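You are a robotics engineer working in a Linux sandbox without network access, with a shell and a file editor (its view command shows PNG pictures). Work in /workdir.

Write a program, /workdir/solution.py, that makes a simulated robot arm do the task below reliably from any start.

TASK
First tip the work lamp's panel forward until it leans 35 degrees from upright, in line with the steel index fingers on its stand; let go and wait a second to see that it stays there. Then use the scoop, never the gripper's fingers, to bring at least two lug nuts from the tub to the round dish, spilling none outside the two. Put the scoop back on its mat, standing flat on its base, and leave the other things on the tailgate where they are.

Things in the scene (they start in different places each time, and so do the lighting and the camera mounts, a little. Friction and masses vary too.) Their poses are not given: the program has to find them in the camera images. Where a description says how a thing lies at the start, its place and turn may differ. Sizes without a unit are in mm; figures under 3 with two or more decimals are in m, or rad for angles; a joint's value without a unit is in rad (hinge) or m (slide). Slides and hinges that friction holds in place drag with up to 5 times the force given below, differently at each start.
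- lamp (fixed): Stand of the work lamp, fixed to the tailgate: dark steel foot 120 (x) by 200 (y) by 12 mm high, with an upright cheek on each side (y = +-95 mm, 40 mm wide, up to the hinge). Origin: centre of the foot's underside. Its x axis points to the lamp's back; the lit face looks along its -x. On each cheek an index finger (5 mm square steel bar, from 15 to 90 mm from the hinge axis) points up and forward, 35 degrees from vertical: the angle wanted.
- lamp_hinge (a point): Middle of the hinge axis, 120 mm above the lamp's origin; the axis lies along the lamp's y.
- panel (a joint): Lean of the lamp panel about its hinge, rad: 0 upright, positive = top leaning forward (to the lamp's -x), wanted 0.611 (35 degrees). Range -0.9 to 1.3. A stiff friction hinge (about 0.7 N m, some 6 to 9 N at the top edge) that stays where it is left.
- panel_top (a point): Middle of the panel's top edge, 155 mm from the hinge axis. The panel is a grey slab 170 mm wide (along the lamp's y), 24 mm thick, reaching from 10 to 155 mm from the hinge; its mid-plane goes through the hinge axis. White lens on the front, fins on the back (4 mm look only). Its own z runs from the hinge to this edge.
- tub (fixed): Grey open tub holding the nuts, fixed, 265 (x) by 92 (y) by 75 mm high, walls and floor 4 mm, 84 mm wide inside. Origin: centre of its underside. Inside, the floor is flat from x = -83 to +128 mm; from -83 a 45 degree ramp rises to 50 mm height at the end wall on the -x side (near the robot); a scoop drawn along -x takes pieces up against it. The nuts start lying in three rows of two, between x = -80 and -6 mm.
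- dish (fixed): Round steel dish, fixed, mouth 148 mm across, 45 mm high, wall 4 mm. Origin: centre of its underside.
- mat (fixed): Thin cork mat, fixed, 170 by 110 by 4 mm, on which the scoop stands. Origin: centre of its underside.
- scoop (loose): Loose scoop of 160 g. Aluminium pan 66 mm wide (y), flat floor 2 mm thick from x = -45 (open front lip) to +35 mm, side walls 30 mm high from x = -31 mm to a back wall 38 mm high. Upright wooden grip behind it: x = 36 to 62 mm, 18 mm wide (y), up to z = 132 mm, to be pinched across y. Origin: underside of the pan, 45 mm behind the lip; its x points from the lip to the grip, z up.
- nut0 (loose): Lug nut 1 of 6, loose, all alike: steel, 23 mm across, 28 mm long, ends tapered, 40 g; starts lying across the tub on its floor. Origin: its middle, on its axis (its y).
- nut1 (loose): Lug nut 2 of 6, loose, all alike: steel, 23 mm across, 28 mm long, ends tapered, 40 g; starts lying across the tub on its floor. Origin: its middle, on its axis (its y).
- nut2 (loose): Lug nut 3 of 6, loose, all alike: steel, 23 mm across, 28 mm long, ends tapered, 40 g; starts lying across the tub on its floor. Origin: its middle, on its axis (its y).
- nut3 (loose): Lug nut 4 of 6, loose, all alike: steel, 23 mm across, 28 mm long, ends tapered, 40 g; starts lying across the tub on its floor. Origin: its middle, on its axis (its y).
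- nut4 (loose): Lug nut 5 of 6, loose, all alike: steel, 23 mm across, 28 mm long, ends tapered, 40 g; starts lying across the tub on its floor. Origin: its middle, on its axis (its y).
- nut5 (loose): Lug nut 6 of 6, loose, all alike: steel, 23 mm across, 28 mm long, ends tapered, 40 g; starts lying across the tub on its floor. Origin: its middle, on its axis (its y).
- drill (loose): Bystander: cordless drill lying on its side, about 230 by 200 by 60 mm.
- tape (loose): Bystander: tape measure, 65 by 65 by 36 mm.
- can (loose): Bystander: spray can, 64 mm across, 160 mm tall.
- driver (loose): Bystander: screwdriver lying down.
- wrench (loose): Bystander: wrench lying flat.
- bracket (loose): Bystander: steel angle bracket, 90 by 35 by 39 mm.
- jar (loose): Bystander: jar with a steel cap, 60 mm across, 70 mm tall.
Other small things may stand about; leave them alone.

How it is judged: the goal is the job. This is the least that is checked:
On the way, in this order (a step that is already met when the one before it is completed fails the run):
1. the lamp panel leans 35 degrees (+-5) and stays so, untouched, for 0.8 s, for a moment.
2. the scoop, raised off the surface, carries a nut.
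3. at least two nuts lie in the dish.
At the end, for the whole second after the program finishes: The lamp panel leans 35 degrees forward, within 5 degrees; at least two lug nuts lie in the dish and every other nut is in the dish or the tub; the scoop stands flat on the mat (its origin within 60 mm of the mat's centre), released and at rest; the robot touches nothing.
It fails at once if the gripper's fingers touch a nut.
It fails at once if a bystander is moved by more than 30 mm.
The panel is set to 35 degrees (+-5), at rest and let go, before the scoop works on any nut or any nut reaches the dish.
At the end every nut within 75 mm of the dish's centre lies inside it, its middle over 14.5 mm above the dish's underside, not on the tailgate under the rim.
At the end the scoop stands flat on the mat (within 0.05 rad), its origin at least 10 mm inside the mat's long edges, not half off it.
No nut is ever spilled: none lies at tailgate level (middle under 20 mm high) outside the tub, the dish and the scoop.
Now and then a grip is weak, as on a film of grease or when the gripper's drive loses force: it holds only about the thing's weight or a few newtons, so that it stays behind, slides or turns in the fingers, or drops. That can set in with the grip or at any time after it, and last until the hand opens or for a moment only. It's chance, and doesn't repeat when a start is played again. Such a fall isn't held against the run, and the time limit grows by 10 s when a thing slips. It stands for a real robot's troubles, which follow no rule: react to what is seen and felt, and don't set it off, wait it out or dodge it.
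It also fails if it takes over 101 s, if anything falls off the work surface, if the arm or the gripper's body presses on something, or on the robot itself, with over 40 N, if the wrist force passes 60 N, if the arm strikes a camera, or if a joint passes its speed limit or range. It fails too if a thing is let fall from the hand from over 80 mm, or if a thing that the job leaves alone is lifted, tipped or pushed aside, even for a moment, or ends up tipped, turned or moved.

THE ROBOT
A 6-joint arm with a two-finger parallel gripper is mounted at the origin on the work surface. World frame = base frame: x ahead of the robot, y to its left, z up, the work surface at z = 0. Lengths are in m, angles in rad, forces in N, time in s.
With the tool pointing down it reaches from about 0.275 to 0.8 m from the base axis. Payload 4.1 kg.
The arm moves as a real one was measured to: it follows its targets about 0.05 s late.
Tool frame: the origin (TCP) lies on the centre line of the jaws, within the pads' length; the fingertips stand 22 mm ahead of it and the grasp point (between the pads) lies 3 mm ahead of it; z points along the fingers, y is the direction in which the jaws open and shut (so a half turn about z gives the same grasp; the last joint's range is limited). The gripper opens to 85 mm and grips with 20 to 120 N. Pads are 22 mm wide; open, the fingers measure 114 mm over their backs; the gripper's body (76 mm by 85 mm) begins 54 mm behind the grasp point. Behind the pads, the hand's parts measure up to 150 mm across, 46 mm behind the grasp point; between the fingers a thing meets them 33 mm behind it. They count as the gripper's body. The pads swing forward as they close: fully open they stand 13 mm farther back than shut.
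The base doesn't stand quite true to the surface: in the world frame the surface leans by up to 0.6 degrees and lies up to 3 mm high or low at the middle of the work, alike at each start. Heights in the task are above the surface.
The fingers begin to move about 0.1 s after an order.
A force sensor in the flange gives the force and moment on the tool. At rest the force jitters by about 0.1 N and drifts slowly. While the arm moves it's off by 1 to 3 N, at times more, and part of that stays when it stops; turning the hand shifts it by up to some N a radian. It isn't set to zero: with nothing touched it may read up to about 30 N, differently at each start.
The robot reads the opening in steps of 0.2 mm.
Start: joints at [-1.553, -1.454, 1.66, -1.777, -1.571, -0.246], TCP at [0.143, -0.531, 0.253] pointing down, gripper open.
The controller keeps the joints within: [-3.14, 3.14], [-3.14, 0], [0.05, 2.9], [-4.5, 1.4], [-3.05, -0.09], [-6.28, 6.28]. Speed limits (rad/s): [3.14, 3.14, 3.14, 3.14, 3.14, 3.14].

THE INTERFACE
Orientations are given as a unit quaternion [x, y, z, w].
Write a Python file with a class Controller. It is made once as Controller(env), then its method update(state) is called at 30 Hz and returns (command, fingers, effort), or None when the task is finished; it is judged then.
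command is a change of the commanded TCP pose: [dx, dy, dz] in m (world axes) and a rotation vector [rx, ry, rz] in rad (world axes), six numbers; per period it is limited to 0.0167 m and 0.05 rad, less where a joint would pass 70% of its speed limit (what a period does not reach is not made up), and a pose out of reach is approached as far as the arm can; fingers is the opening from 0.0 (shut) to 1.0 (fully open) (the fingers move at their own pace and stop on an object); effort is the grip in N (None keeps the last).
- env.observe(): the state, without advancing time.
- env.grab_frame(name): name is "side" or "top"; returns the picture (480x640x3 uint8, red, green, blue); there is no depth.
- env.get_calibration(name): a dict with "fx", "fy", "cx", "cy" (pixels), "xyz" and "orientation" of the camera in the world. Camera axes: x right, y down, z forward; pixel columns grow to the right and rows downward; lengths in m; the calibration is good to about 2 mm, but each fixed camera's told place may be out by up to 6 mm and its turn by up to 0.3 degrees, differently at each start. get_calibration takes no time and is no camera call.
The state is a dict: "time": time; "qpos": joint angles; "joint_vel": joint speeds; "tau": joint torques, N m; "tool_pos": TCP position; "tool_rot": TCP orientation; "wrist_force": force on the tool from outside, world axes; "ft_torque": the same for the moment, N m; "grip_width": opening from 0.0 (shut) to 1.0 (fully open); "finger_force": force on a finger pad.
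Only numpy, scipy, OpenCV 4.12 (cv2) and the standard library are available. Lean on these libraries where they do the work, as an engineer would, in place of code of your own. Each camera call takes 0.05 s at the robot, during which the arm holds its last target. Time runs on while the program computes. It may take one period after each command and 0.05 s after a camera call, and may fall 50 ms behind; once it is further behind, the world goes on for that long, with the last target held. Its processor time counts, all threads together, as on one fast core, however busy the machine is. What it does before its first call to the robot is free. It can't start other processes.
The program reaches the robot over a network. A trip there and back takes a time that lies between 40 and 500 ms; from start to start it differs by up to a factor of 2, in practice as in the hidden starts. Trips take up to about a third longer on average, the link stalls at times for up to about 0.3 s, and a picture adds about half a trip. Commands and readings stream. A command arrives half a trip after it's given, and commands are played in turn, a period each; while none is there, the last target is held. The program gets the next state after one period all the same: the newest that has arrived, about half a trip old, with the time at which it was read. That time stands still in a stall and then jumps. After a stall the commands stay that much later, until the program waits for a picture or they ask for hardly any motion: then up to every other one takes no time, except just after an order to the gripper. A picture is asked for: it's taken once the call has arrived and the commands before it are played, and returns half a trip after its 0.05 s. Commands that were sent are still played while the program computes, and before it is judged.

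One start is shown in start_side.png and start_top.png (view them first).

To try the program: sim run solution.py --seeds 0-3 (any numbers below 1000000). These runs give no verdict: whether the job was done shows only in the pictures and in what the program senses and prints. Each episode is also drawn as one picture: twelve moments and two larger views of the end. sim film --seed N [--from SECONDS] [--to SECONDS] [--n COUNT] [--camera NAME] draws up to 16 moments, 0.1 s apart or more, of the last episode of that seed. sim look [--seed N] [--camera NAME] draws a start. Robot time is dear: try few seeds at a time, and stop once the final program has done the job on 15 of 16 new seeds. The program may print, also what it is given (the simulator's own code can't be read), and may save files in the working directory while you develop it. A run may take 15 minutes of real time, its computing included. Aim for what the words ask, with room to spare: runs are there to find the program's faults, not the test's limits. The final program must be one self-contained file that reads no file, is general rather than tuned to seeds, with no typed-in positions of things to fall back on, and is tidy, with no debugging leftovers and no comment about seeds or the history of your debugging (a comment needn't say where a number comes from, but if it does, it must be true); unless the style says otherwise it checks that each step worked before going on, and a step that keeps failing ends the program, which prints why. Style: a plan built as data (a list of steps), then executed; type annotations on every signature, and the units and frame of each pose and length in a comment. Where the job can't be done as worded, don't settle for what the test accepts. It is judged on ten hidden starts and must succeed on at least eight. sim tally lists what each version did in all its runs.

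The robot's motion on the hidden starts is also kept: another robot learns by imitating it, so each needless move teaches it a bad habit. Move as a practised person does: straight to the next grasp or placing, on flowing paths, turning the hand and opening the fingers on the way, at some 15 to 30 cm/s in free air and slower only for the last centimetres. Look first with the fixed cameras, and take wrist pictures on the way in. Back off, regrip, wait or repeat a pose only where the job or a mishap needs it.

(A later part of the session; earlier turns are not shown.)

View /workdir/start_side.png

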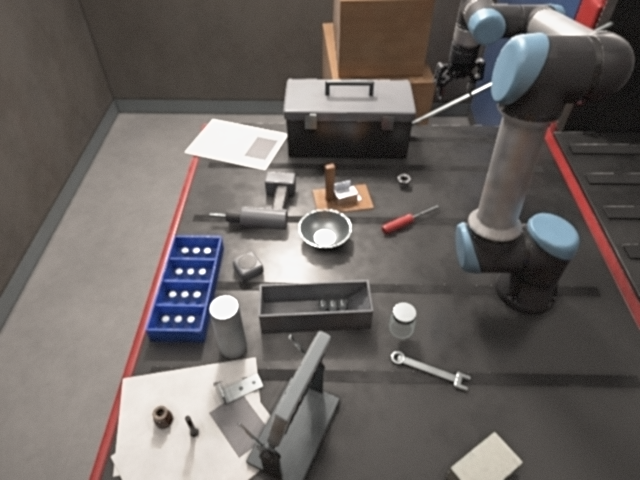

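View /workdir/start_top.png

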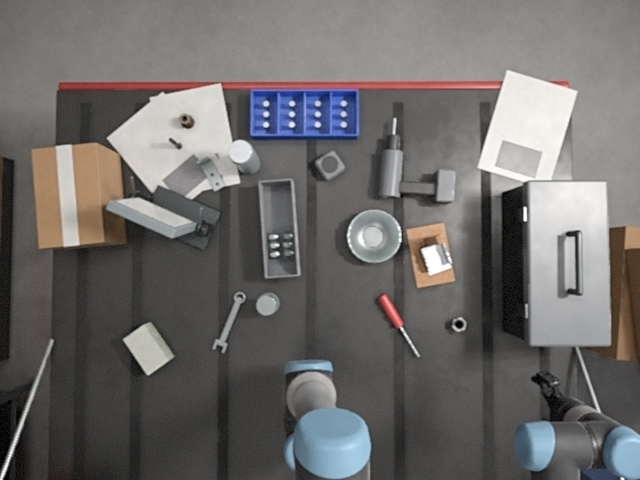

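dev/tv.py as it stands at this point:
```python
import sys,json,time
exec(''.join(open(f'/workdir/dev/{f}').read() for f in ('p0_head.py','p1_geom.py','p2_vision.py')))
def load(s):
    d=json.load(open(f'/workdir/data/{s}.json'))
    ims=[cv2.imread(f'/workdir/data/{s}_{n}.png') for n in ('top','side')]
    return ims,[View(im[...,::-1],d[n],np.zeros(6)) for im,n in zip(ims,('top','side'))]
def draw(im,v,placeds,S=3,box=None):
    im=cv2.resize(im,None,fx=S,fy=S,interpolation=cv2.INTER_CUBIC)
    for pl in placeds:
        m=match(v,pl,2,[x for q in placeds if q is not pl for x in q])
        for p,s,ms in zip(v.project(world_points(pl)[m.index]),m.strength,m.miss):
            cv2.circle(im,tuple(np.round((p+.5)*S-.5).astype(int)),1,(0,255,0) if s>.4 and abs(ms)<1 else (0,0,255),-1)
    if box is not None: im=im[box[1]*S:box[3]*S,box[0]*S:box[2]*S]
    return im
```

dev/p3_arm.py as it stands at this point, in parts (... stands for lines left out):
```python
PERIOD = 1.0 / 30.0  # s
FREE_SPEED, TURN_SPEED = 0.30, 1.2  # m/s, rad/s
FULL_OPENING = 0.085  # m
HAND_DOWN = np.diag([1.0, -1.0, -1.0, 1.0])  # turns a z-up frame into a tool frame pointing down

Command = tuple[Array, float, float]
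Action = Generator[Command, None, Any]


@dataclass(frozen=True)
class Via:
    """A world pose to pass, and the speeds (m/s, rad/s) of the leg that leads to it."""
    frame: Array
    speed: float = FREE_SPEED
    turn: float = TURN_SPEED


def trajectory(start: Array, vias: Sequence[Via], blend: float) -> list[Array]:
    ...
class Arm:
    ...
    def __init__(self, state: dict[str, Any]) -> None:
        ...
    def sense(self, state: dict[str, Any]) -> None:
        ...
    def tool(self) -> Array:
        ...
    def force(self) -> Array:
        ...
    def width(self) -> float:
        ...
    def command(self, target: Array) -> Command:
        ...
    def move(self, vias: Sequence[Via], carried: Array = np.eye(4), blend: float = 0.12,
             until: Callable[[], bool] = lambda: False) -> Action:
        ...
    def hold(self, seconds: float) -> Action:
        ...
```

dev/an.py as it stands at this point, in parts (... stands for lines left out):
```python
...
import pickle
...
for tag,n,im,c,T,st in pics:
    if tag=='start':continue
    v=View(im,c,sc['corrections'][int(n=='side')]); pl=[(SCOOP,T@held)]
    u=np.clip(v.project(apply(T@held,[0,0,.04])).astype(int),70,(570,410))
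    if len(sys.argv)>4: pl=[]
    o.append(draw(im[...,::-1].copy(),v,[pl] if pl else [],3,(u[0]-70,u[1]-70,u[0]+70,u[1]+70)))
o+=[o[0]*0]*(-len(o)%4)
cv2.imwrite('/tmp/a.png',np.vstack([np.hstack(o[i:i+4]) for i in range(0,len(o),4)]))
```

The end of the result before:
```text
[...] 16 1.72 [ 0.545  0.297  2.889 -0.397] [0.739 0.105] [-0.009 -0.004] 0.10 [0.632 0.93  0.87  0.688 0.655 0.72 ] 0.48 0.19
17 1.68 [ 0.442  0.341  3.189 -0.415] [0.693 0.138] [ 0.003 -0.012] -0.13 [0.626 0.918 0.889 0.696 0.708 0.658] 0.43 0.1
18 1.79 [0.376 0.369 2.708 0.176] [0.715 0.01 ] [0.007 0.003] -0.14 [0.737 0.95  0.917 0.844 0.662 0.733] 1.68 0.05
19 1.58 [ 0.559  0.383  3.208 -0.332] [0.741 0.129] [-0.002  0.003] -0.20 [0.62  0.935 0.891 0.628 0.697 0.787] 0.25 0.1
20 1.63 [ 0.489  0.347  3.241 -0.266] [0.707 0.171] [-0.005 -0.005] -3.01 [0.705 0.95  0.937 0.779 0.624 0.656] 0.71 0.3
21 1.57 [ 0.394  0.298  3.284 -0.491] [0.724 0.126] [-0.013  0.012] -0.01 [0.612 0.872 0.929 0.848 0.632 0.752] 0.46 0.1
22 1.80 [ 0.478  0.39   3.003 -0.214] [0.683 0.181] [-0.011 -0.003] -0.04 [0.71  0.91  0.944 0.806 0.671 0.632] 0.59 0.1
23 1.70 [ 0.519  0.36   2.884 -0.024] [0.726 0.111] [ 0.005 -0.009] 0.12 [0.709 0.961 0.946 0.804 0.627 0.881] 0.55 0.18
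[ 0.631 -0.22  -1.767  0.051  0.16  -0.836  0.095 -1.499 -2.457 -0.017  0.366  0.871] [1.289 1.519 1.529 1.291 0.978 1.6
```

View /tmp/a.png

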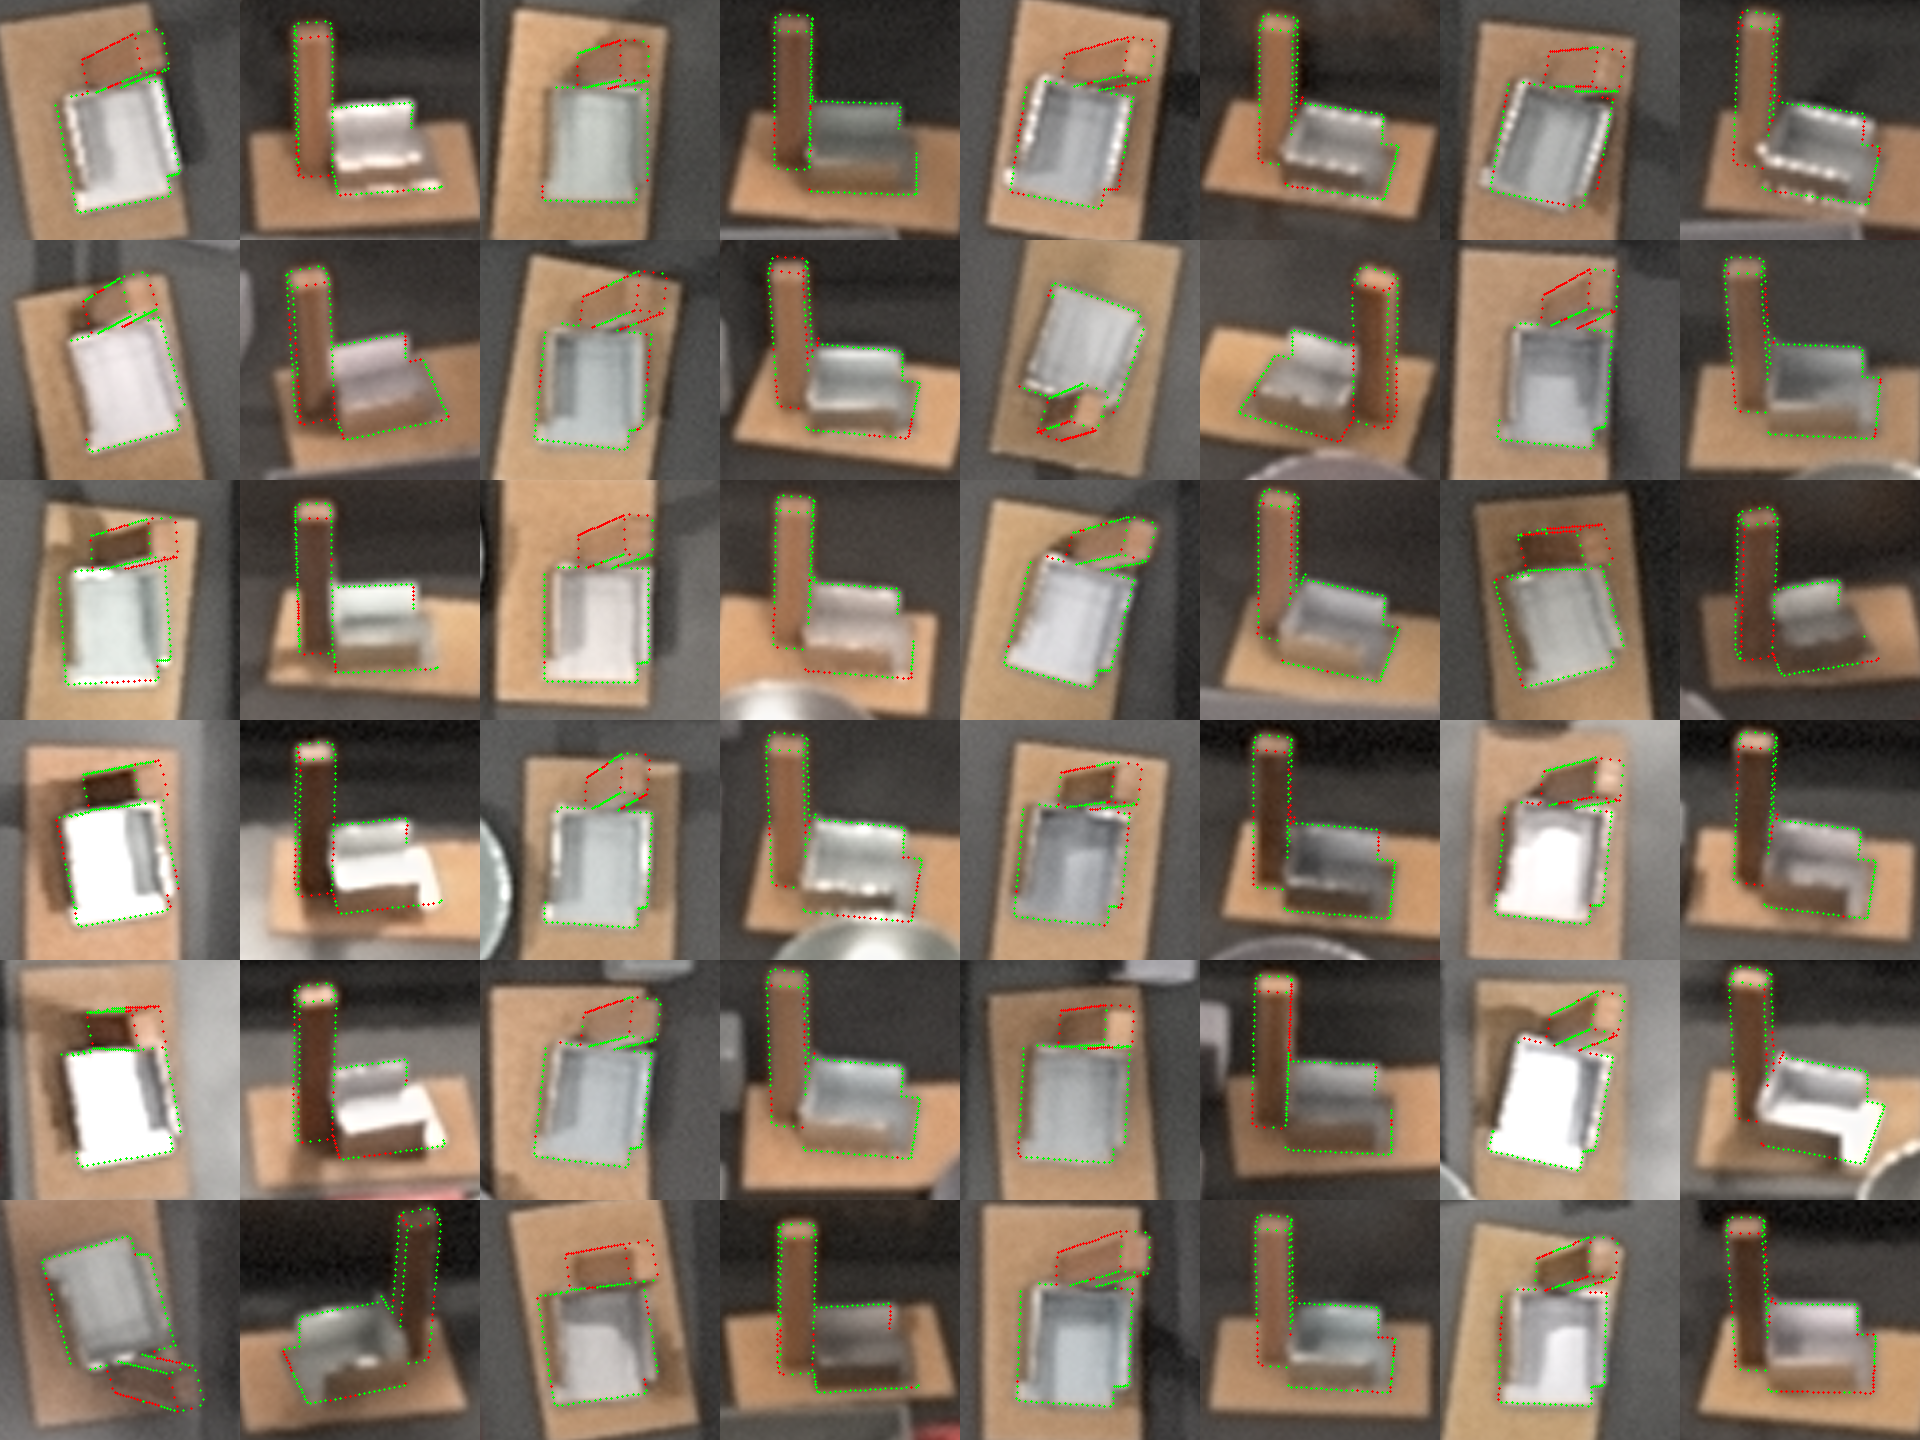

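```bash
cd /workdir/dev; python3 - <<'E'
s=open('p2_vision.py').read()
s=s.replace("@dataclass\nclass Scene",'''FINGERS = Part().box((-0.013, -0.030, -0.080), (0.013, -0.010, 0.022), None).box(
    (-0.013, 0.010, -0.080), (0.013, 0.030, 0.022), None)  # tool frame, m


def shifted(scoop: Array, pivot: Array, slip: Array) -> Array:
    """A scoop pose after a slip in its own plane: along its x and z (m), and about `pivot` (rad)."""
    return scoop @ pose(pivot + (slip[0], 0.0, slip[1]), pitch=slip[2]) @ pose(-pivot)


def find_slip(view: View, scoop: Array, tool: Array, others: Placed) -> tuple[Array, float]:
    """How the scoop lies between the jaws, relative to its expected world pose, and the evidence for it."""
    pivot = apply(inverse(scoop), tool[:3, 3])
    others = others + [(FINGERS, tool)]

    def model(slip: Array) -> Placed:
        return [(SCOOP, shifted(scoop, pivot, slip))]

    slips = np.stack(np.meshgrid(np.arange(-0.018, 0.019, 0.003), np.arange(-0.048, 0.017, 0.008),
                                 np.arange(-0.9, 0.91, 0.05)), -1).reshape(-1, 3)
    axes = np.c_[np.sin(slips[:, 2]), np.zeros(len(slips)), np.cos(slips[:, 2])]
    middles = pivot + slips[:, [0, 0, 1]] * (1, 0, 1) + axes * (GRIP_MIDDLE - pivot)[2]
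    scores = grip_evidence([view], apply(scoop, middles), axes @ scoop[:3, :3].T)
    starts = [np.zeros(3), *slips[distinct_best(scores, slips * (1, 1, 0.1), 0.008, 5)]]
    fits = [fit([view], model, start, (5, 4, 3, 3), others) for start in starts]
    evidence = [scoop_evidence([view], model(slip)[0][1], others) for slip in fits]
    best = int(np.argmax(np.add(evidence, [0.04] + [0.0] * 5)))
    return fits[best], evidence[best]


@dataclass
class Scene''')
open('p2_vision.py','w').write(s)
E
cat > p4_task.py <<'E'

# ----------------------------------------------------------------------------- keeping clear

# Spheres (centre and radius, m) round the hand in the tool frame, and the scoop's corners in its own.
HAND_SPHERES = np.array([[0, 0, -0.01, 0.028], [0, 0.042, -0.048, 0.028], [0, -0.042, -0.048, 0.028],
                         [0, 0, -0.09, 0.055], [0, 0, -0.15, 0.05], [0, 0, -0.21, 0.05]])
SCOOP_CORNERS = np.array([[x, y, z] for x in (LIP_X, 0.0, PAN_BACK) for y in (-PAN_HALF_WIDTH, PAN_HALF_WIDTH)
                          for z in (0.0, 0.03)] + [[GRIP_HIGH[0], 0.0, z] for z in (0.0, 0.05, 0.1)])
WRIST = np.array([0.0, 0.0, -0.26])  # centre of the wrist, tool frame, m
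WRIST_REACH = 0.28, 0.82  # from the base axis, m


def box_distance(points: Array, frame: Array, low: Sequence[float], high: Sequence[float]) -> Array:
    local = apply(inverse(frame), points)
    return np.linalg.norm(local - np.clip(local, low, high), axis=-1)


def clearance(scene: Scene, tools: Sequence[Array], held: Array) -> float:
    """Least gap (m) from hand and scoop to the can, lamp and tub, or to the limits of reach."""
    spheres = np.vstack([HAND_SPHERES, np.c_[apply(held, SCOOP_CORNERS), np.zeros(len(SCOOP_CORNERS))]])
    points = np.array([apply(tool, spheres[:, :3]) for tool in tools])
    (_, stand), (_, panel) = lamp_model(scene.lamp)
    gaps = np.min([
        np.hypot(np.maximum(np.linalg.norm(points[..., :2] - scene.can, axis=-1) - CAN_RADIUS, 0.0),
                 np.maximum(points[..., 2] - CAN_HEIGHT, 0.0)),
        box_distance(points, stand, (-0.06, -0.12, 0.0), (0.03, 0.12, 0.2)),
        box_distance(points, panel, (-0.016, -PANEL_HALF_WIDTH, 0.0), (0.016, PANEL_HALF_WIDTH, PANEL_REACH)),
        box_distance(points, on_surface(*scene.tub), *TUB.boxes[0]) + 0.01], axis=0) - spheres[:, 3]
    radii = np.array([np.linalg.norm(apply(tool, WRIST)[:2]) for tool in tools])
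    return float(min(gaps.min(), radii.min() - WRIST_REACH[0] + 0.02, WRIST_REACH[1] - radii.max() + 0.02))


def raised(frame: Array, height: float) -> Array:
    """A world pose moved up by `height` (m)."""
    return pose((0.0, 0.0, height)) @ frame


def at_height(frame: Array, z: float) -> Array:
    """A world pose moved up or down to world height z (m)."""
    return raised(frame, z - frame[2, 3])


def between(start: Array, end: Array, share: float) -> Array:
    """The pose part of the way from one world pose to another."""
    turn = Rotation.from_matrix(end[:3, :3] @ start[:3, :3].T).as_rotvec()
    return rigid(start[:3, 3] + share * (end[:3, 3] - start[:3, 3]),
                 Rotation.from_rotvec(share * turn).as_matrix() @ start[:3, :3])


def round_base(start: Array, end: Array) -> list[Via]:
    """Vias from one world pose to another: straight, but bowed out where that would crowd the base."""
    shares = np.linspace(0.0, 1.0, 13)[1:]
    frames = [between(start, end, share) for share in shares]
    nearest = min(frames, key=lambda frame: np.linalg.norm(frame[:2, 3]))[:2, 3]
    bow = nearest * max(0.0, min(0.35, np.linalg.norm(end[:2, 3])) / np.linalg.norm(nearest) - 1.0)
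    return [Via(pose((*(4 * share * (1 - share) * bow), 0.0)) @ frame) for share, frame in zip(shares, frames)]


# ----------------------------------------------------------------------------- the job

TIP_AHEAD, PAD_HALF_WIDTH = 0.022, 0.011  # fingertips in the tool frame, m
PUSH_OVERLAP = 0.020  # how far the fingertips reach past the panel's top edge, m
GRASP = pose((GRIP_MIDDLE[0], 0.0, 0.115)) @ HAND_DOWN  # tool pose in the scoop's frame
LIP = pose((LIP_X, 0.0, 0.0))  # middle of the lip's underside in the scoop's frame
APPROACH_OPENING = 0.050  # m
FIRM_GRIP, LIGHT_GRIP = 90.0, 20.0  # N; a light grip lets the scoop settle flat as it is set down
CARRY_PITCH = 0.30  # lip up, rad
CARRY_HEIGHT = 0.105  # of the scoop's underside over the tailgate, m
ENTRY_X = 0.008  # where the lip comes down behind the nuts, tub frame, m

# Paths of the lip: x and z (m), pitch (rad, positive is lip up) and the speed to get there (m/s).
# The stroke is in the tub's frame with z from its floor; the pour is about the dish's origin.
STROKE = ((-0.078, 0.001, 0.0, 0.07), (-0.091, 0.014, 0.11, 0.03), (-0.103, 0.027, 0.22, 0.03),
          (-0.103, 0.040, CARRY_PITCH, 0.04), (-0.092, 0.075, CARRY_PITCH, 0.10), (-0.090, 0.120, CARRY_PITCH, 0.12))
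POUR = ((0.010, 0.082, 0.0, 0.10), (0.012, 0.052, -0.28, 0.08), (0.014, 0.040, -0.45, 0.06),
        (0.018, 0.040, -0.80, 0.06), (0.026, 0.062, -0.80, 0.08), (0.010, 0.110, -0.15, 0.15))


class Failure(Exception):
    """A step did not do what it should."""


class Slip(Failure):
    """The scoop has moved in the fingers or left them."""


class Job:
    """The steps' actions and checks, and what is known of the scene."""

    def __init__(self, env: Any, arm: Arm) -> None:
        self.env, self.arm = env, arm
        self.corrections = np.zeros((2, 6))
        self.scene: Scene
        self.scoop: Array  # world pose of the scoop where it was last seen out of the hand
        self.held = inverse(GRASP)  # scoop pose in the tool frame

    def look(self, name: str) -> View:
        return View(self.env.grab_frame(name), self.env.get_calibration(name), self.corrections[int(name == "side")])

    def solids(self) -> Placed:
        return lamp_model(self.scene.lamp)

    def survey(self) -> Action:
        self.first_views = views = [self.look("top"), self.look("side")]
        self.scene, self.scoop = find_scene(views)
        self.corrections = self.scene.corrections
        yield from ()

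    # --- lamp

    def pusher(self, lean: float, side: float) -> Array:
        """Tool pose at which the shut fingers touch the panel at a lean (rad), on its back (side 1) or front (-1)."""
        lamp = on_surface(*self.scene.lamp[:3])
        panel = panel_pose(lamp, lean)
        if side * lean > 0:  # it leans away from the fingers, so their tips meet its face
            tips = apply(panel, (side * PANEL_HALF_THICK, 0.0, PANEL_REACH - PUSH_OVERLAP))
        else:  # its top edge meets their flank
            tips = apply(panel, (side * PANEL_HALF_THICK, 0.0, PANEL_REACH)) - PUSH_OVERLAP * UP
        return pose(tips + side * PAD_HALF_WIDTH * lamp[:3, 0] + TIP_AHEAD * UP, wrap(yaw_of(lamp), np.pi)) @ HAND_DOWN

    def tip_panel(self) -> Action:
        arm, lean = self.arm, self.scene.lamp[3]
        side = 1.0 if lean < LEAN_WANTED else -1.0
        arc = [self.pusher(angle, side) for angle in np.linspace(lean - side * 0.2, LEAN_WANTED, 16)]
        top = HINGE_HEIGHT + PANEL_REACH * np.cos(lean) + PANEL_HALF_THICK * abs(np.sin(lean))
        above = at_height(arc[0], top + TIP_AHEAD + 0.03)
        arm.opening, arm.effort = 0.0, FIRM_GRIP
        vias = round_base(arm.target, above) + [Via(arc[0], 0.15)] + [Via(frame, 0.08) for frame in arc[1:-2]]
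        rest = arm.force
        if (yield from arm.move(vias + [Via(frame, 0.04) for frame in arc[-2:]],
                                until=lambda: np.linalg.norm(arm.force - rest) > 48.0)):
            print("the panel resists; letting go of it")
        away = self.pusher(LEAN_WANTED - side * 0.15, side)[:3, 3] - arc[-1][:3, 3]
        yield from arm.move([Via(pose(away + 0.045 * UP) @ arm.target, 0.15)], blend=0.08)

    def check_panel(self) -> Action:
        yield from self.arm.hold(1.0)
        views, stand = [self.look("side")], self.scene.lamp[:3]

        def model(lean: Array) -> Placed:
            return lamp_model(np.r_[stand, lean])

        leans = sorted(np.arange(-0.9, 1.3, 0.04)[:, None], key=lambda p: -support(views, model(p)[1:], slack=2.0))
        self.scene.lamp[3] = lean = best_fit(views, model, leans[:3])[0]
        print(f"the panel leans {np.degrees(lean):.1f} degrees")
        if abs(lean - LEAN_WANTED) > np.radians(3.0):
            raise Failure(f"the panel leans {np.degrees(lean):.1f} degrees")

    # --- holding the scoop

    def carry(self, vias: Sequence[Via], blend: float = 0.12, force: float = 25.0) -> Action:
        """Leads the scoop's lip through the vias; True if a contact of `force` (N) stopped it."""
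        arm, rest = self.arm, self.arm.force

        def stop() -> bool:
            if arm.width < 0.010:
                raise Slip("the scoop has left the fingers")
            return np.linalg.norm(arm.force - rest) > force

        return (yield from arm.move(vias, self.held @ LIP, blend, stop))

    def lip(self) -> Array:
        """Commanded world pose of the lip."""
        return self.arm.target @ self.held @ LIP

    def room(self, vias: Sequence[Via]) -> float:
        """Least clearance (m) on the lip's way through the vias."""
        frames = [via.frame for via in vias]
        back = inverse(self.held @ LIP)
        return clearance(self.scene, [between(a, b, share) @ back for a, b in zip(frames, frames[1:])
                                      for share in np.linspace(0.0, 1.0, 12)], self.held)

    def crossing(self, goal: Array, pitch: float, speed: float) -> list[Via]:
        """Vias for the lip up from where it is and across to above a world pose, as low as is clear."""
        start, options = self.lip(), []
        turn = wrap(yaw_of(goal) - yaw_of(start))
        if abs(turn) > 2.0:  # a half turn swings the pan past the side it is going to
            turn = (turn % (2 * np.pi) if (goal[1, 3] > start[1, 3]) == (np.cos(yaw_of(start)) < 0)
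                    else -(-turn % (2 * np.pi)))
        first, last = (apply(frame, GRIP_MIDDLE - LIP[:3, 3]) for frame in (start, goal))
        for height in (CARRY_HEIGHT, CAN_HEIGHT + 0.03, CAN_HEIGHT + 0.1):
            frames = [on_surface(*(first + share * (last - first))[:2], yaw_of(start) + share * turn, height)
                      @ pose(pitch=pitch) @ pose((LIP_X - GRIP_MIDDLE[0], 0.0, 0.0)) for share in np.linspace(0, 1, 7)]
            frames[0][:2, 3], frames[-1][:2, 3] = start[:2, 3], goal[:2, 3]
            options.append([Via(frame, speed) for frame in frames])
        return next((vias for vias in options if self.room(vias) > 0.02), max(options, key=self.room))

    def check_seat(self) -> Action:
        """Looks whether the scoop still sits in the fingers as it was grasped."""
        view = self.look("side")
        self.last_view = view
        expected = self.arm.target @ self.held
        slip, evidence = find_slip(view, expected, self.arm.target, self.solids())
        print("seat", (slip * (1e3, 1e3, 57.3)).round(1), round(evidence, 2))
        yield from ()

    def pick_up(self) -> Action:
        arm = self.arm
        grasp = self.scoop @ GRASP
        if np.cos(yaw_of(self.scoop)) < 0:
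            grasp = grasp @ pose(yaw=np.pi)
        self.held = inverse(grasp) @ self.scoop
        arm.opening = APPROACH_OPENING
        above = raised(grasp, 0.075)
        level = at_height(between(arm.target, above, 0.3), arm.target[2, 3])
        yield from arm.move([Via(level), Via(above), Via(raised(grasp, 0.02), 0.2), Via(grasp, 0.08)])
        arm.opening, arm.effort = 0.0, FIRM_GRIP
        yield from arm.hold(0.5)
        yield from self.carry([Via(raised(self.lip(), 0.025), 0.12)], blend=0.08)

    # --- nuts

    def go_to_tub(self) -> Action:
        entry = on_surface(*self.scene.tub, TUB_HEIGHT + 0.015) @ pose((ENTRY_X, 0.0, 0.0))
        yield from self.carry(self.crossing(entry, 0.0, 0.28) + [Via(entry, 0.15)])

    def scoop_nuts(self) -> Action:
        floor = on_surface(*self.scene.tub, TUB_WALL)
        vias = [Via(floor @ pose((ENTRY_X, 0.0, 0.015)), 0.12), Via(floor @ pose((ENTRY_X - 0.002, 0.0, 0.001)), 0.04)]
        vias += [Via(floor @ pose((x, 0.0, z), pitch=pitch), speed, 0.5) for x, z, pitch, speed in STROKE]
        if (yield from self.carry(vias, blend=0.08)):
            print("blocked")

    def pour(self) -> Action:
        options = []
        for turn in sorted(np.arange(-1.2, 1.3, 0.2), key=abs):
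            dish = on_surface(*self.scene.dish, self.scene.tub[2] + turn)
            tipping = [Via(dish @ pose((x, 0.0, z), pitch=pitch), speed, 0.7) for x, z, pitch, speed in POUR]
            options.append(self.crossing(dish, CARRY_PITCH, 0.2) + tipping)
            if self.room(options[-1]) > 0.02:
                break
        print("pour", len(options), self.room(options[-1]))
        yield from self.carry(max(options, key=self.room))

    def put_back(self) -> Action:
        arm, (x, y, yaw) = self.arm, self.scene.mat
        place = on_surface(x, y, wrap(yaw, np.pi), MAT_THICK) @ pose((LIP_X - 0.008, 0.0, 0.0))
        yield from self.carry(self.crossing(place, 0.0, 0.28) + [Via(raised(place, 0.012), 0.18)])
        arm.effort = LIGHT_GRIP
        yield from self.carry([Via(place, 0.03)], blend=0.08, force=10.0)
        arm.opening = APPROACH_OPENING
        yield from arm.hold(0.4)
        yield from arm.move([Via(raised(arm.target, 0.07), 0.2)], blend=0.1)

    def check_scoop_back(self) -> Action:
        views = [self.look("top"), self.look("side")]
        scoop = find_standing_scoop(views[1:], self.scene.mat, MAT_THICK, self.solids())
        print((inverse(on_surface(*self.scene.mat)) @ scoop)[:3, 3], scoop_evidence(views[1:], scoop, []))
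        yield from ()


class Controller:
    def __init__(self, env: Any) -> None:
        self.arm = Arm(env.observe())
        self.job = Job(env, self.arm)
        self.commands = self.execute()

    def execute(self) -> Action:
        j = self.job
        for act in (j.survey, j.tip_panel, j.check_panel, j.pick_up, j.check_seat, j.go_to_tub, j.check_seat, j.scoop_nuts, j.check_seat, j.pour, j.check_seat, j.put_back, j.check_scoop_back):
            self.tag = act.__name__
            yield from act()

    def update(self, state: dict[str, Any]) -> Command | None:
        self.arm.sense(state)
        return next(self.commands, None)
E
cat > wrap.py <<'E'


import pickle, traceback, sys as _sys
_Base = Controller
class _Env:
    def __init__(s, env, c): s.e=env; s.c=c
    def observe(s): return s.e.observe()
    def get_calibration(s,n): return s.e.get_calibration(n)
    def grab_frame(s,n):
        im=s.e.grab_frame(n); c=s.c
        c.pics.append((_sys._getframe(2).f_code.co_name,n,im,s.e.get_calibration(n),c.arm.target.copy(),s.e.observe(),c.job.held.copy()))
        if n=='side' and len(c.pics)%1==0: s.save()
        return im
    def save(s):
        c=s.c
        if hasattr(c.job,'scene'): pickle.dump((c.log,c.pics,c.job.scene.__dict__),open(f'/workdir/data/x{c.key}.pk','wb'))
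class Controller(_Base):
    def __init__(s, env):
        s.pics=[]; s.log=[]; s.key='%d'%(env.get_calibration('top')['xyz'][0]*1e8); print('KEY',s.key)
        s.w=_Env(env,s); _Base.__init__(s,s.w)
    def where(s):
        g=s.commands; n=[]
        while g is not None and hasattr(g,'gi_code'): n.append(g.gi_code.co_name); g=g.gi_yieldfrom
        return n[1] if len(n)>1 else ''
    def update(s,st):
        try: c=_Base.update(s,st)
        except Exception: print(traceback.format_exc()); c=None
        s.log.append((s.where(),st,s.arm.target.copy()))
        if c is None or np.linalg.norm(st['wrist_force']-s.log[0][1]['wrist_force'])>40: s.w.save()
        return s.hook(c,st) if c is not None else c
    def hook(s,c,st): return c
E
cat > run.sh <<'E'
#!/bin/bash
cd /workdir/dev; cat p0_head.py p1_geom.py p2_vision.py p3_arm.py p4_task.py > ../solution.py; cat ../solution.py wrap.py $2 > ../exp.py; cd ..
sim run exp.py --seeds $1 | tee /tmp/o.txt | grep -v KEY
python3 - <<'P'
import re,os
for s,k in re.findall(r'seed (\d+): .*?KEY (\d+)',open('/tmp/o.txt').read(),re.S):
    if os.path.exists(f'data/x{k}.pk'): os.replace(f'data/x{k}.pk',f'data/s{s}.pk')
P
E
chmod +x run.sh; time ./run.sh 3-6
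```

```text
seed 3: ran (17.35 s, 1.34 s of it while the program computed)
  peaks (forces smoothed over 0.04 s; joint_speed as a share of its limit): {'wrist_N': 8.95, 'joint_speed': 0.28}
  printed:
    the panel leans 33.6 degrees
    seat [-4.7  1.8 -0.4] 0.62
    Traceback (most recent call last):
      File "/workdir/exp.py", line 1007, in update
        try: c=_Base.update(s,st)
               ~~~~~~~~~~~~^^^^^^
      File "/workdir/exp.py", line 981, in update
        return next(self.commands, None)
      File "/workdir/exp.py", line 977, in execute
        yield from act()
      File "/workdir/exp.py", line 930, in go_to_tub
        yield from self.carry(self.crossing(entry, 0.0, 0.28) + [Via(entry, 0.15)])
      File "/workdir/exp.py", line 875, in carry
        return (yield from arm.move(vias, self.held @ LIP, blend, stop))
                ^^^^^^^^^^^^^^^^^^^^^^^^^^^^^^^^^^^^^^^^^^^^^^^^^^^^^^^
      File "/workdir/exp.py", line 708, in move
        if until():
           ~~~~~^^
      File "/workdir/exp.py", line 872, in stop
        raise Slip("the scoop has left the fingers")
    program.Slip: the scoop has left the fingers
seed 4: ran (33.33 s, 2.17 s of it while the program computed)
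  peaks (forces smoothed over 0.04 s; joint_speed as a share of its limit): {'wrist_N': 11.4, 'joint_speed': 0.38}
  printed:
    the panel leans 33.9 degrees
    seat [-0.6 -2.7  0.1] 0.63
    seat [-1.4 -2.9 -0. ] 0.71
    seat [ 2.7 -5.4  1.6] 0.65
    pour 7 0.03615800427111689
    seat [1.2 1.7 1. ] 0.67
    [-0.0082876   0.00227259  0.004     ] 0.7011424909871862
seed 5: ran (33.75 s, 1.76 s of it while the program computed)
  peaks (forces smoothed over 0.04 s; joint_speed as a share of its limit): {'wrist_N': 7.67, 'joint_speed': 0.39}
  printed:
    the panel leans 32.9 degrees
    seat [-3.6  1.9 -1. ] 0.79
    seat [-2.7  0.8 -0.8] 0.8
    seat [-0.4  1.4  0.6] 0.68
    pour 1 0.036157406677588454
    seat [0.8 0.2 0.8] 0.63
    [-0.00965978 -0.00150848  0.004     ] 0.8066218170210775
seed 6: ran (34.79 s, 1.73 s of it while the program computed)
  peaks (forces smoothed over 0.04 s; joint_speed as a share of its limit): {'wrist_N': 7.81, 'joint_speed': 0.37}
  printed:
    the panel leans 33.2 degrees
    seat [-0.4  0.7  0.3] 0.67
    seat [-0.6 -0.4 -0.3] 0.65
    seat [ 0.9 -2.4  0.6] 0.73
    pour 1 0.030412554542883406
    seat [ 0.3  0.5 -0.3] 0.64
    [-0.00686987 -0.00079304  0.004     ] 0.7146194306227709
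seed 3 drawn, picture: /workdir/pics/film_32_3.png
seed 4 drawn, picture: /workdir/pics/film_32_4.png
seed 5 drawn, picture: /workdir/pics/film_32_5.png
seed 6 drawn, picture: /workdir/pics/film_32_6.png
4 run

real	1m43.518s
user	0m0.102s
sys	0m0.041s
```

```bash
cd /workdir/dev; cat > an.py <<'E'
exec(open('tv.py').read())
import pickle
np.set_printoptions(precision=2,suppress=True,linewidth=220)
log,pics,sc=pickle.load(open(f'../data/s{sys.argv[1]}.pk','rb'))
f0=log[0][1]['wrist_force'];t0=log[0][1]['ft_torque']
for i,(tag,st,T) in enumerate(log):
    if float(sys.argv[2])<=st['time']<=float(sys.argv[3]) and i%int(sys.argv[4])==0:
        print(tag[:8],'%.2f'%st['time'],(st['tool_pos']*1e3).round(0),(st['wrist_force']-f0).round(1),st['ft_torque']-t0,'%.1f %.1f'%(st['grip_width']*85,st['finger_force']))
E
cat > pv.py <<'E'
exec(open('tv.py').read())
import pickle
rows=[]
for s in sys.argv[1:]:
    log,pics,sc=pickle.load(open(f'../data/s{s}.pk','rb')); o=[]
    for tag,n,im,c,T,st,held in pics[3:]:
        v=View(im,c,sc['corrections'][int(n=='side')])
        if n=='top':
            u=v.project(np.r_[(sc['dish']+sc['tub'][:2])/2,0]).astype(int); r=80;S=2
        else: u=np.clip(v.project(apply(T@held,[0,0,.0])).astype(int),54,(570,410)); r=53;S=3
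        a=cv2.resize(im[...,::-1][u[1]-r:u[1]+r,u[0]-r:u[0]+r],(320,320),interpolation=cv2.INTER_CUBIC)
        cv2.putText(a,f"{s} {st['time']:.1f}",(2,14),0,.5,(0,255,255)); o.append(a)
    o+=[np.zeros((320,320,3),np.uint8)]*(-len(o)%6)
    rows+=[np.hstack(o[i:i+6]) for i in range(0,len(o),6)]
cv2.imwrite('/tmp/a.png',np.vstack(rows))
E
python3 an.py 3 14 18 2; python3 pv.py 4 5 6; cd ..; sim film --seed 3 --from 15.5 --to 17.4 --n 12
```

View /tmp/a.png

View /workdir/pics/film_32_3.png

```text
pick_up 14.07 [ 478. -337.  119.] [-2.   0.5 -0.2] [ 0.02  0.01 -0.03] 44.1 0.0
pick_up 14.13 [ 478. -337.  119.] [-1.9  0.3 -0.3] [ 0.02  0.02 -0.02] 34.4 0.0
pick_up 14.20 [ 478. -337.  119.] [-2.1  0.5 -0.5] [ 0.02  0.02 -0.02] 24.3 0.0
pick_up 14.26 [ 478. -337.  119.] [-3.2  0.9  3. ] [ 0.19  0.37 -0.01] 17.6 84.9
pick_up 14.31 [ 478. -337.  119.] [-2.5  1.   2.5] [ 0.19  0.24 -0.01] 17.6 84.7
pick_up 14.39 [ 478. -337.  119.] [-2.9  0.8  2.6] [ 0.18  0.24 -0.01] 17.6 84.7
pick_up 14.46 [ 478. -337.  119.] [-3.1  1.9 -2.7] [ 0.43  0.15 -0.05] 16.9 95.2
pick_up 14.51 [ 478. -337.  119.] [-2.2  0.8 -2.6] [ 0.01  0.03 -0.02] 17.3 47.9
pick_up 14.59 [ 478. -337.  120.] [-2.2  0.7 -1.5] [ 0.05  0.01 -0.02] 17.8 7.8
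pick_up 14.67 [ 478. -337.  123.] [-1.7  0.5 -2. ] [ 0.01  0.03 -0.03] 17.8 6.7
pick_up 14.72 [ 478. -337.  127.] [-2.2  0.4 -0.4] [ 0.09 -0.01 -0.04] 17.8 5.8
pick_up 14.79 [ 478. -337.  132.] [-2.1  0.5 -1.3] [ 0.09  0.02 -0.03] 17.8 4.7
pick_up 14.86 [ 478. -337.  138.] [-1.9 -0.  -0.2] [ 0.18  0.   -0.03] 17.8 4.3
go_to_tu 15.32 [ 478. -337.  144.] [-1.8  0.6 -0.4] [ 0.17 -0.05 -0.03] 17.8 6.9
go_to_tu 15.38 [ 478. -337.  144.] [-1.8  0.4 -0.1] [ 0.16 -0.05 -0.03] 17.8 6.9
go_to_tu 15.43 [ 478. -337.  144.] [-1.7  0.6 -0.3] [ 0.16 -0.06 -0.03] 17.8 6.9
go_to_tu 15.51 [ 478. -337.  144.] [-1.8  0.4 -1.1] [ 0.12 -0.03 -0.03] 17.8 6.8
go_to_tu 15.58 [ 478. -337.  144.] [-2.2  0.9 -1.5] [ 0.12  0.01 -0.03] 17.8 6.8
go_to_tu 15.65 [ 478. -337.  146.] [-1.2  0.8 -1.4] [ 0.1   0.01 -0.04] 17.6 6.8
go_to_tu 15.72 [ 478. -337.  149.] [-1.3  0.1 -2.4] [ 0.1   0.01 -0.03] 17.6 6.8
go_to_tu 15.78 [ 478. -337.  157.] [-1.6  0.3 -2.4] [ 0.1   0.01 -0.03] 17.6 6.7
go_to_tu 15.82 [ 478. -337.  163.] [-2.1 -0.5 -2.3] [-0.    0.04 -0.03] 12.6 0.0
picture: /workdir/pics/part_0_3.png
```

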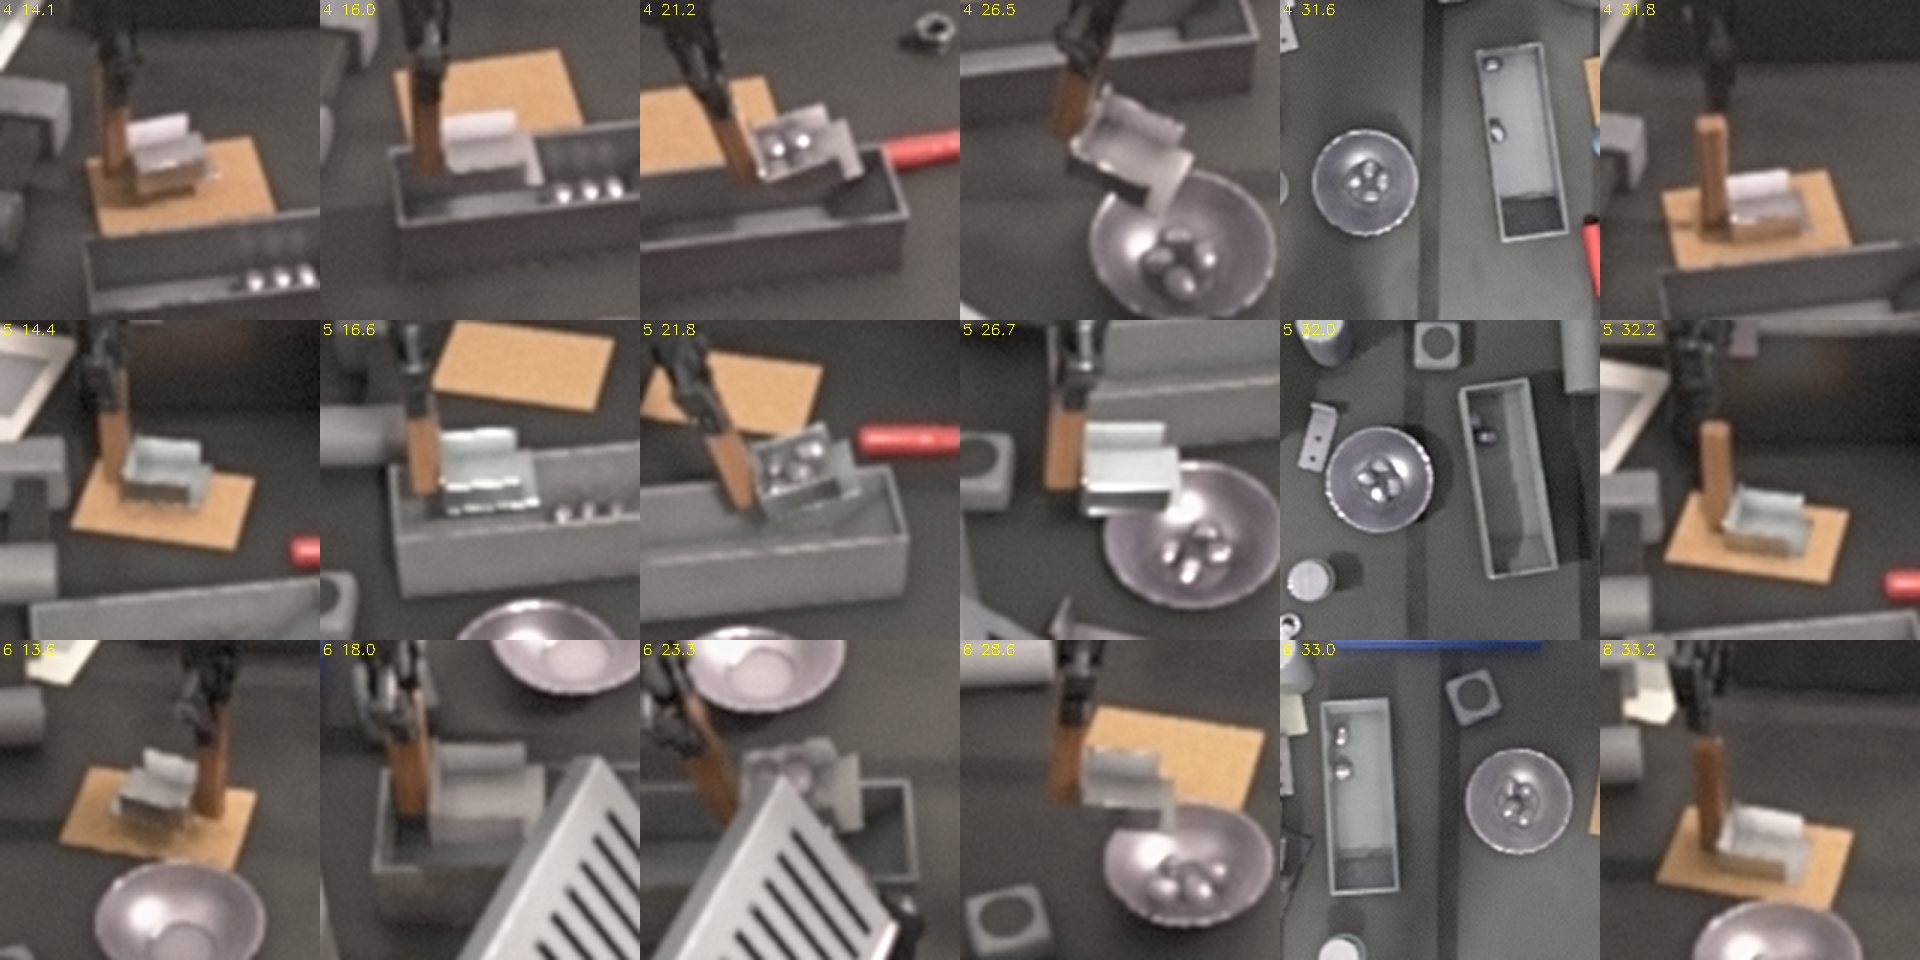

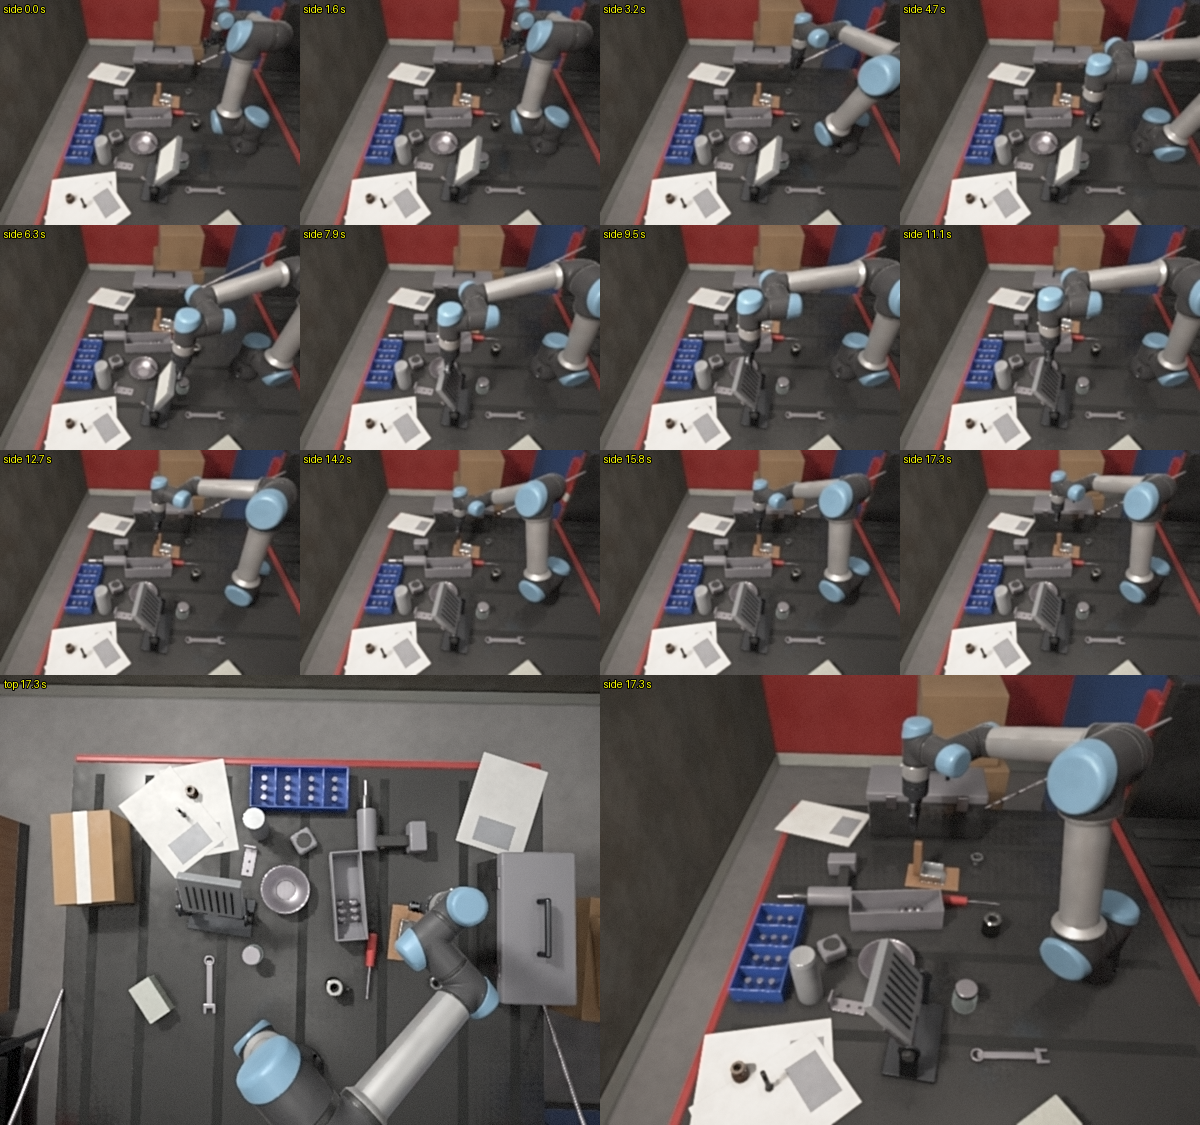

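```bash
cd /workdir/dev; cat > t4.py <<'E'
exec(open('tv.py').read())
import pickle
np.set_printoptions(precision=2,suppress=True,linewidth=220)
o=[]
for s in sys.argv[1:]:
    log,pics,sc=pickle.load(open(f'../data/s{s}.pk','rb'))
    for tag,n,im,c,T,st,held in pics:
        if tag not in('check_seat',): continue
        v=View(im,c,sc['corrections'][1]); S=T@held
        sl,ev=find_slip(v,S,T,lamp_model(sc['lamp']))
        print(s,st['time'],sl*(1e3,1e3,57.3),ev,(st['tool_pos']-T[:3,3])*1e3)
        u=v.project(apply(S,[0,0,.04])).astype(int)
        o.append(draw(im[...,::-1].copy(),v,[[(SCOOP,shifted(S,apply(inverse(S),T[:3,3]),sl))]],4,(u[0]-40,u[1]-40,u[0]+40,u[1]+40)))
o+=[o[0]*0]*(-len(o)%6)
cv2.imwrite('/tmp/a.png',np.vstack([np.hstack(o[i:i+6]) for i in range(0,len(o),6)]))
E
python3 t4.py 3 4 5 6
```

View /tmp/a.png

```text
3 15.2 [-4.67  1.78 -0.37] 0.6151298086386326 [0.04 0.04 0.03]
4 14.1 [-0.64 -2.67  0.08] 0.6331108238013087 [-0.04  0.05 -0.1 ]
4 15.9833 [-1.45 -2.92 -0.01] 0.7140791355843059 [-0.07  0.05 -0.16]
4 21.1667 [ 2.67 -5.42  1.57] 0.6517764396585103 [-0.03  0.05 -0.16]
4 26.475 [1.19 1.69 0.96] 0.6730981267440014 [-0.05 -0.01 -0.14]
5 14.4083 [-3.57  1.9  -1.01] 0.7898981523945655 [-0.06  0.08 -0.21]
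5 16.6333 [-2.67  0.81 -0.8 ] 0.8023581700039883 [-0.09  0.07 -0.25]
5 21.7917 [-0.44  1.4   0.63] 0.6828036726851326 [-0.05  0.05 -0.25]
5 26.7417 [0.83 0.16 0.83] 0.6341583888235319 [-0.07  0.02 -0.26]
6 13.55 [-0.39  0.71  0.34] 0.6725254643327512 [-0.06  0.06 -0.13]
6 18.025 [-0.59 -0.39 -0.3 ] 0.6504615153307238 [-0.07 -0.   -0.24]
6 23.3417 [ 0.87 -2.37  0.56] 0.7343479843959613 [-0.02  0.01 -0.23]
6 28.5667 [ 0.27  0.5  -0.3 ] 0.6362968092721673 [-0.05  0.03 -0.22]
```

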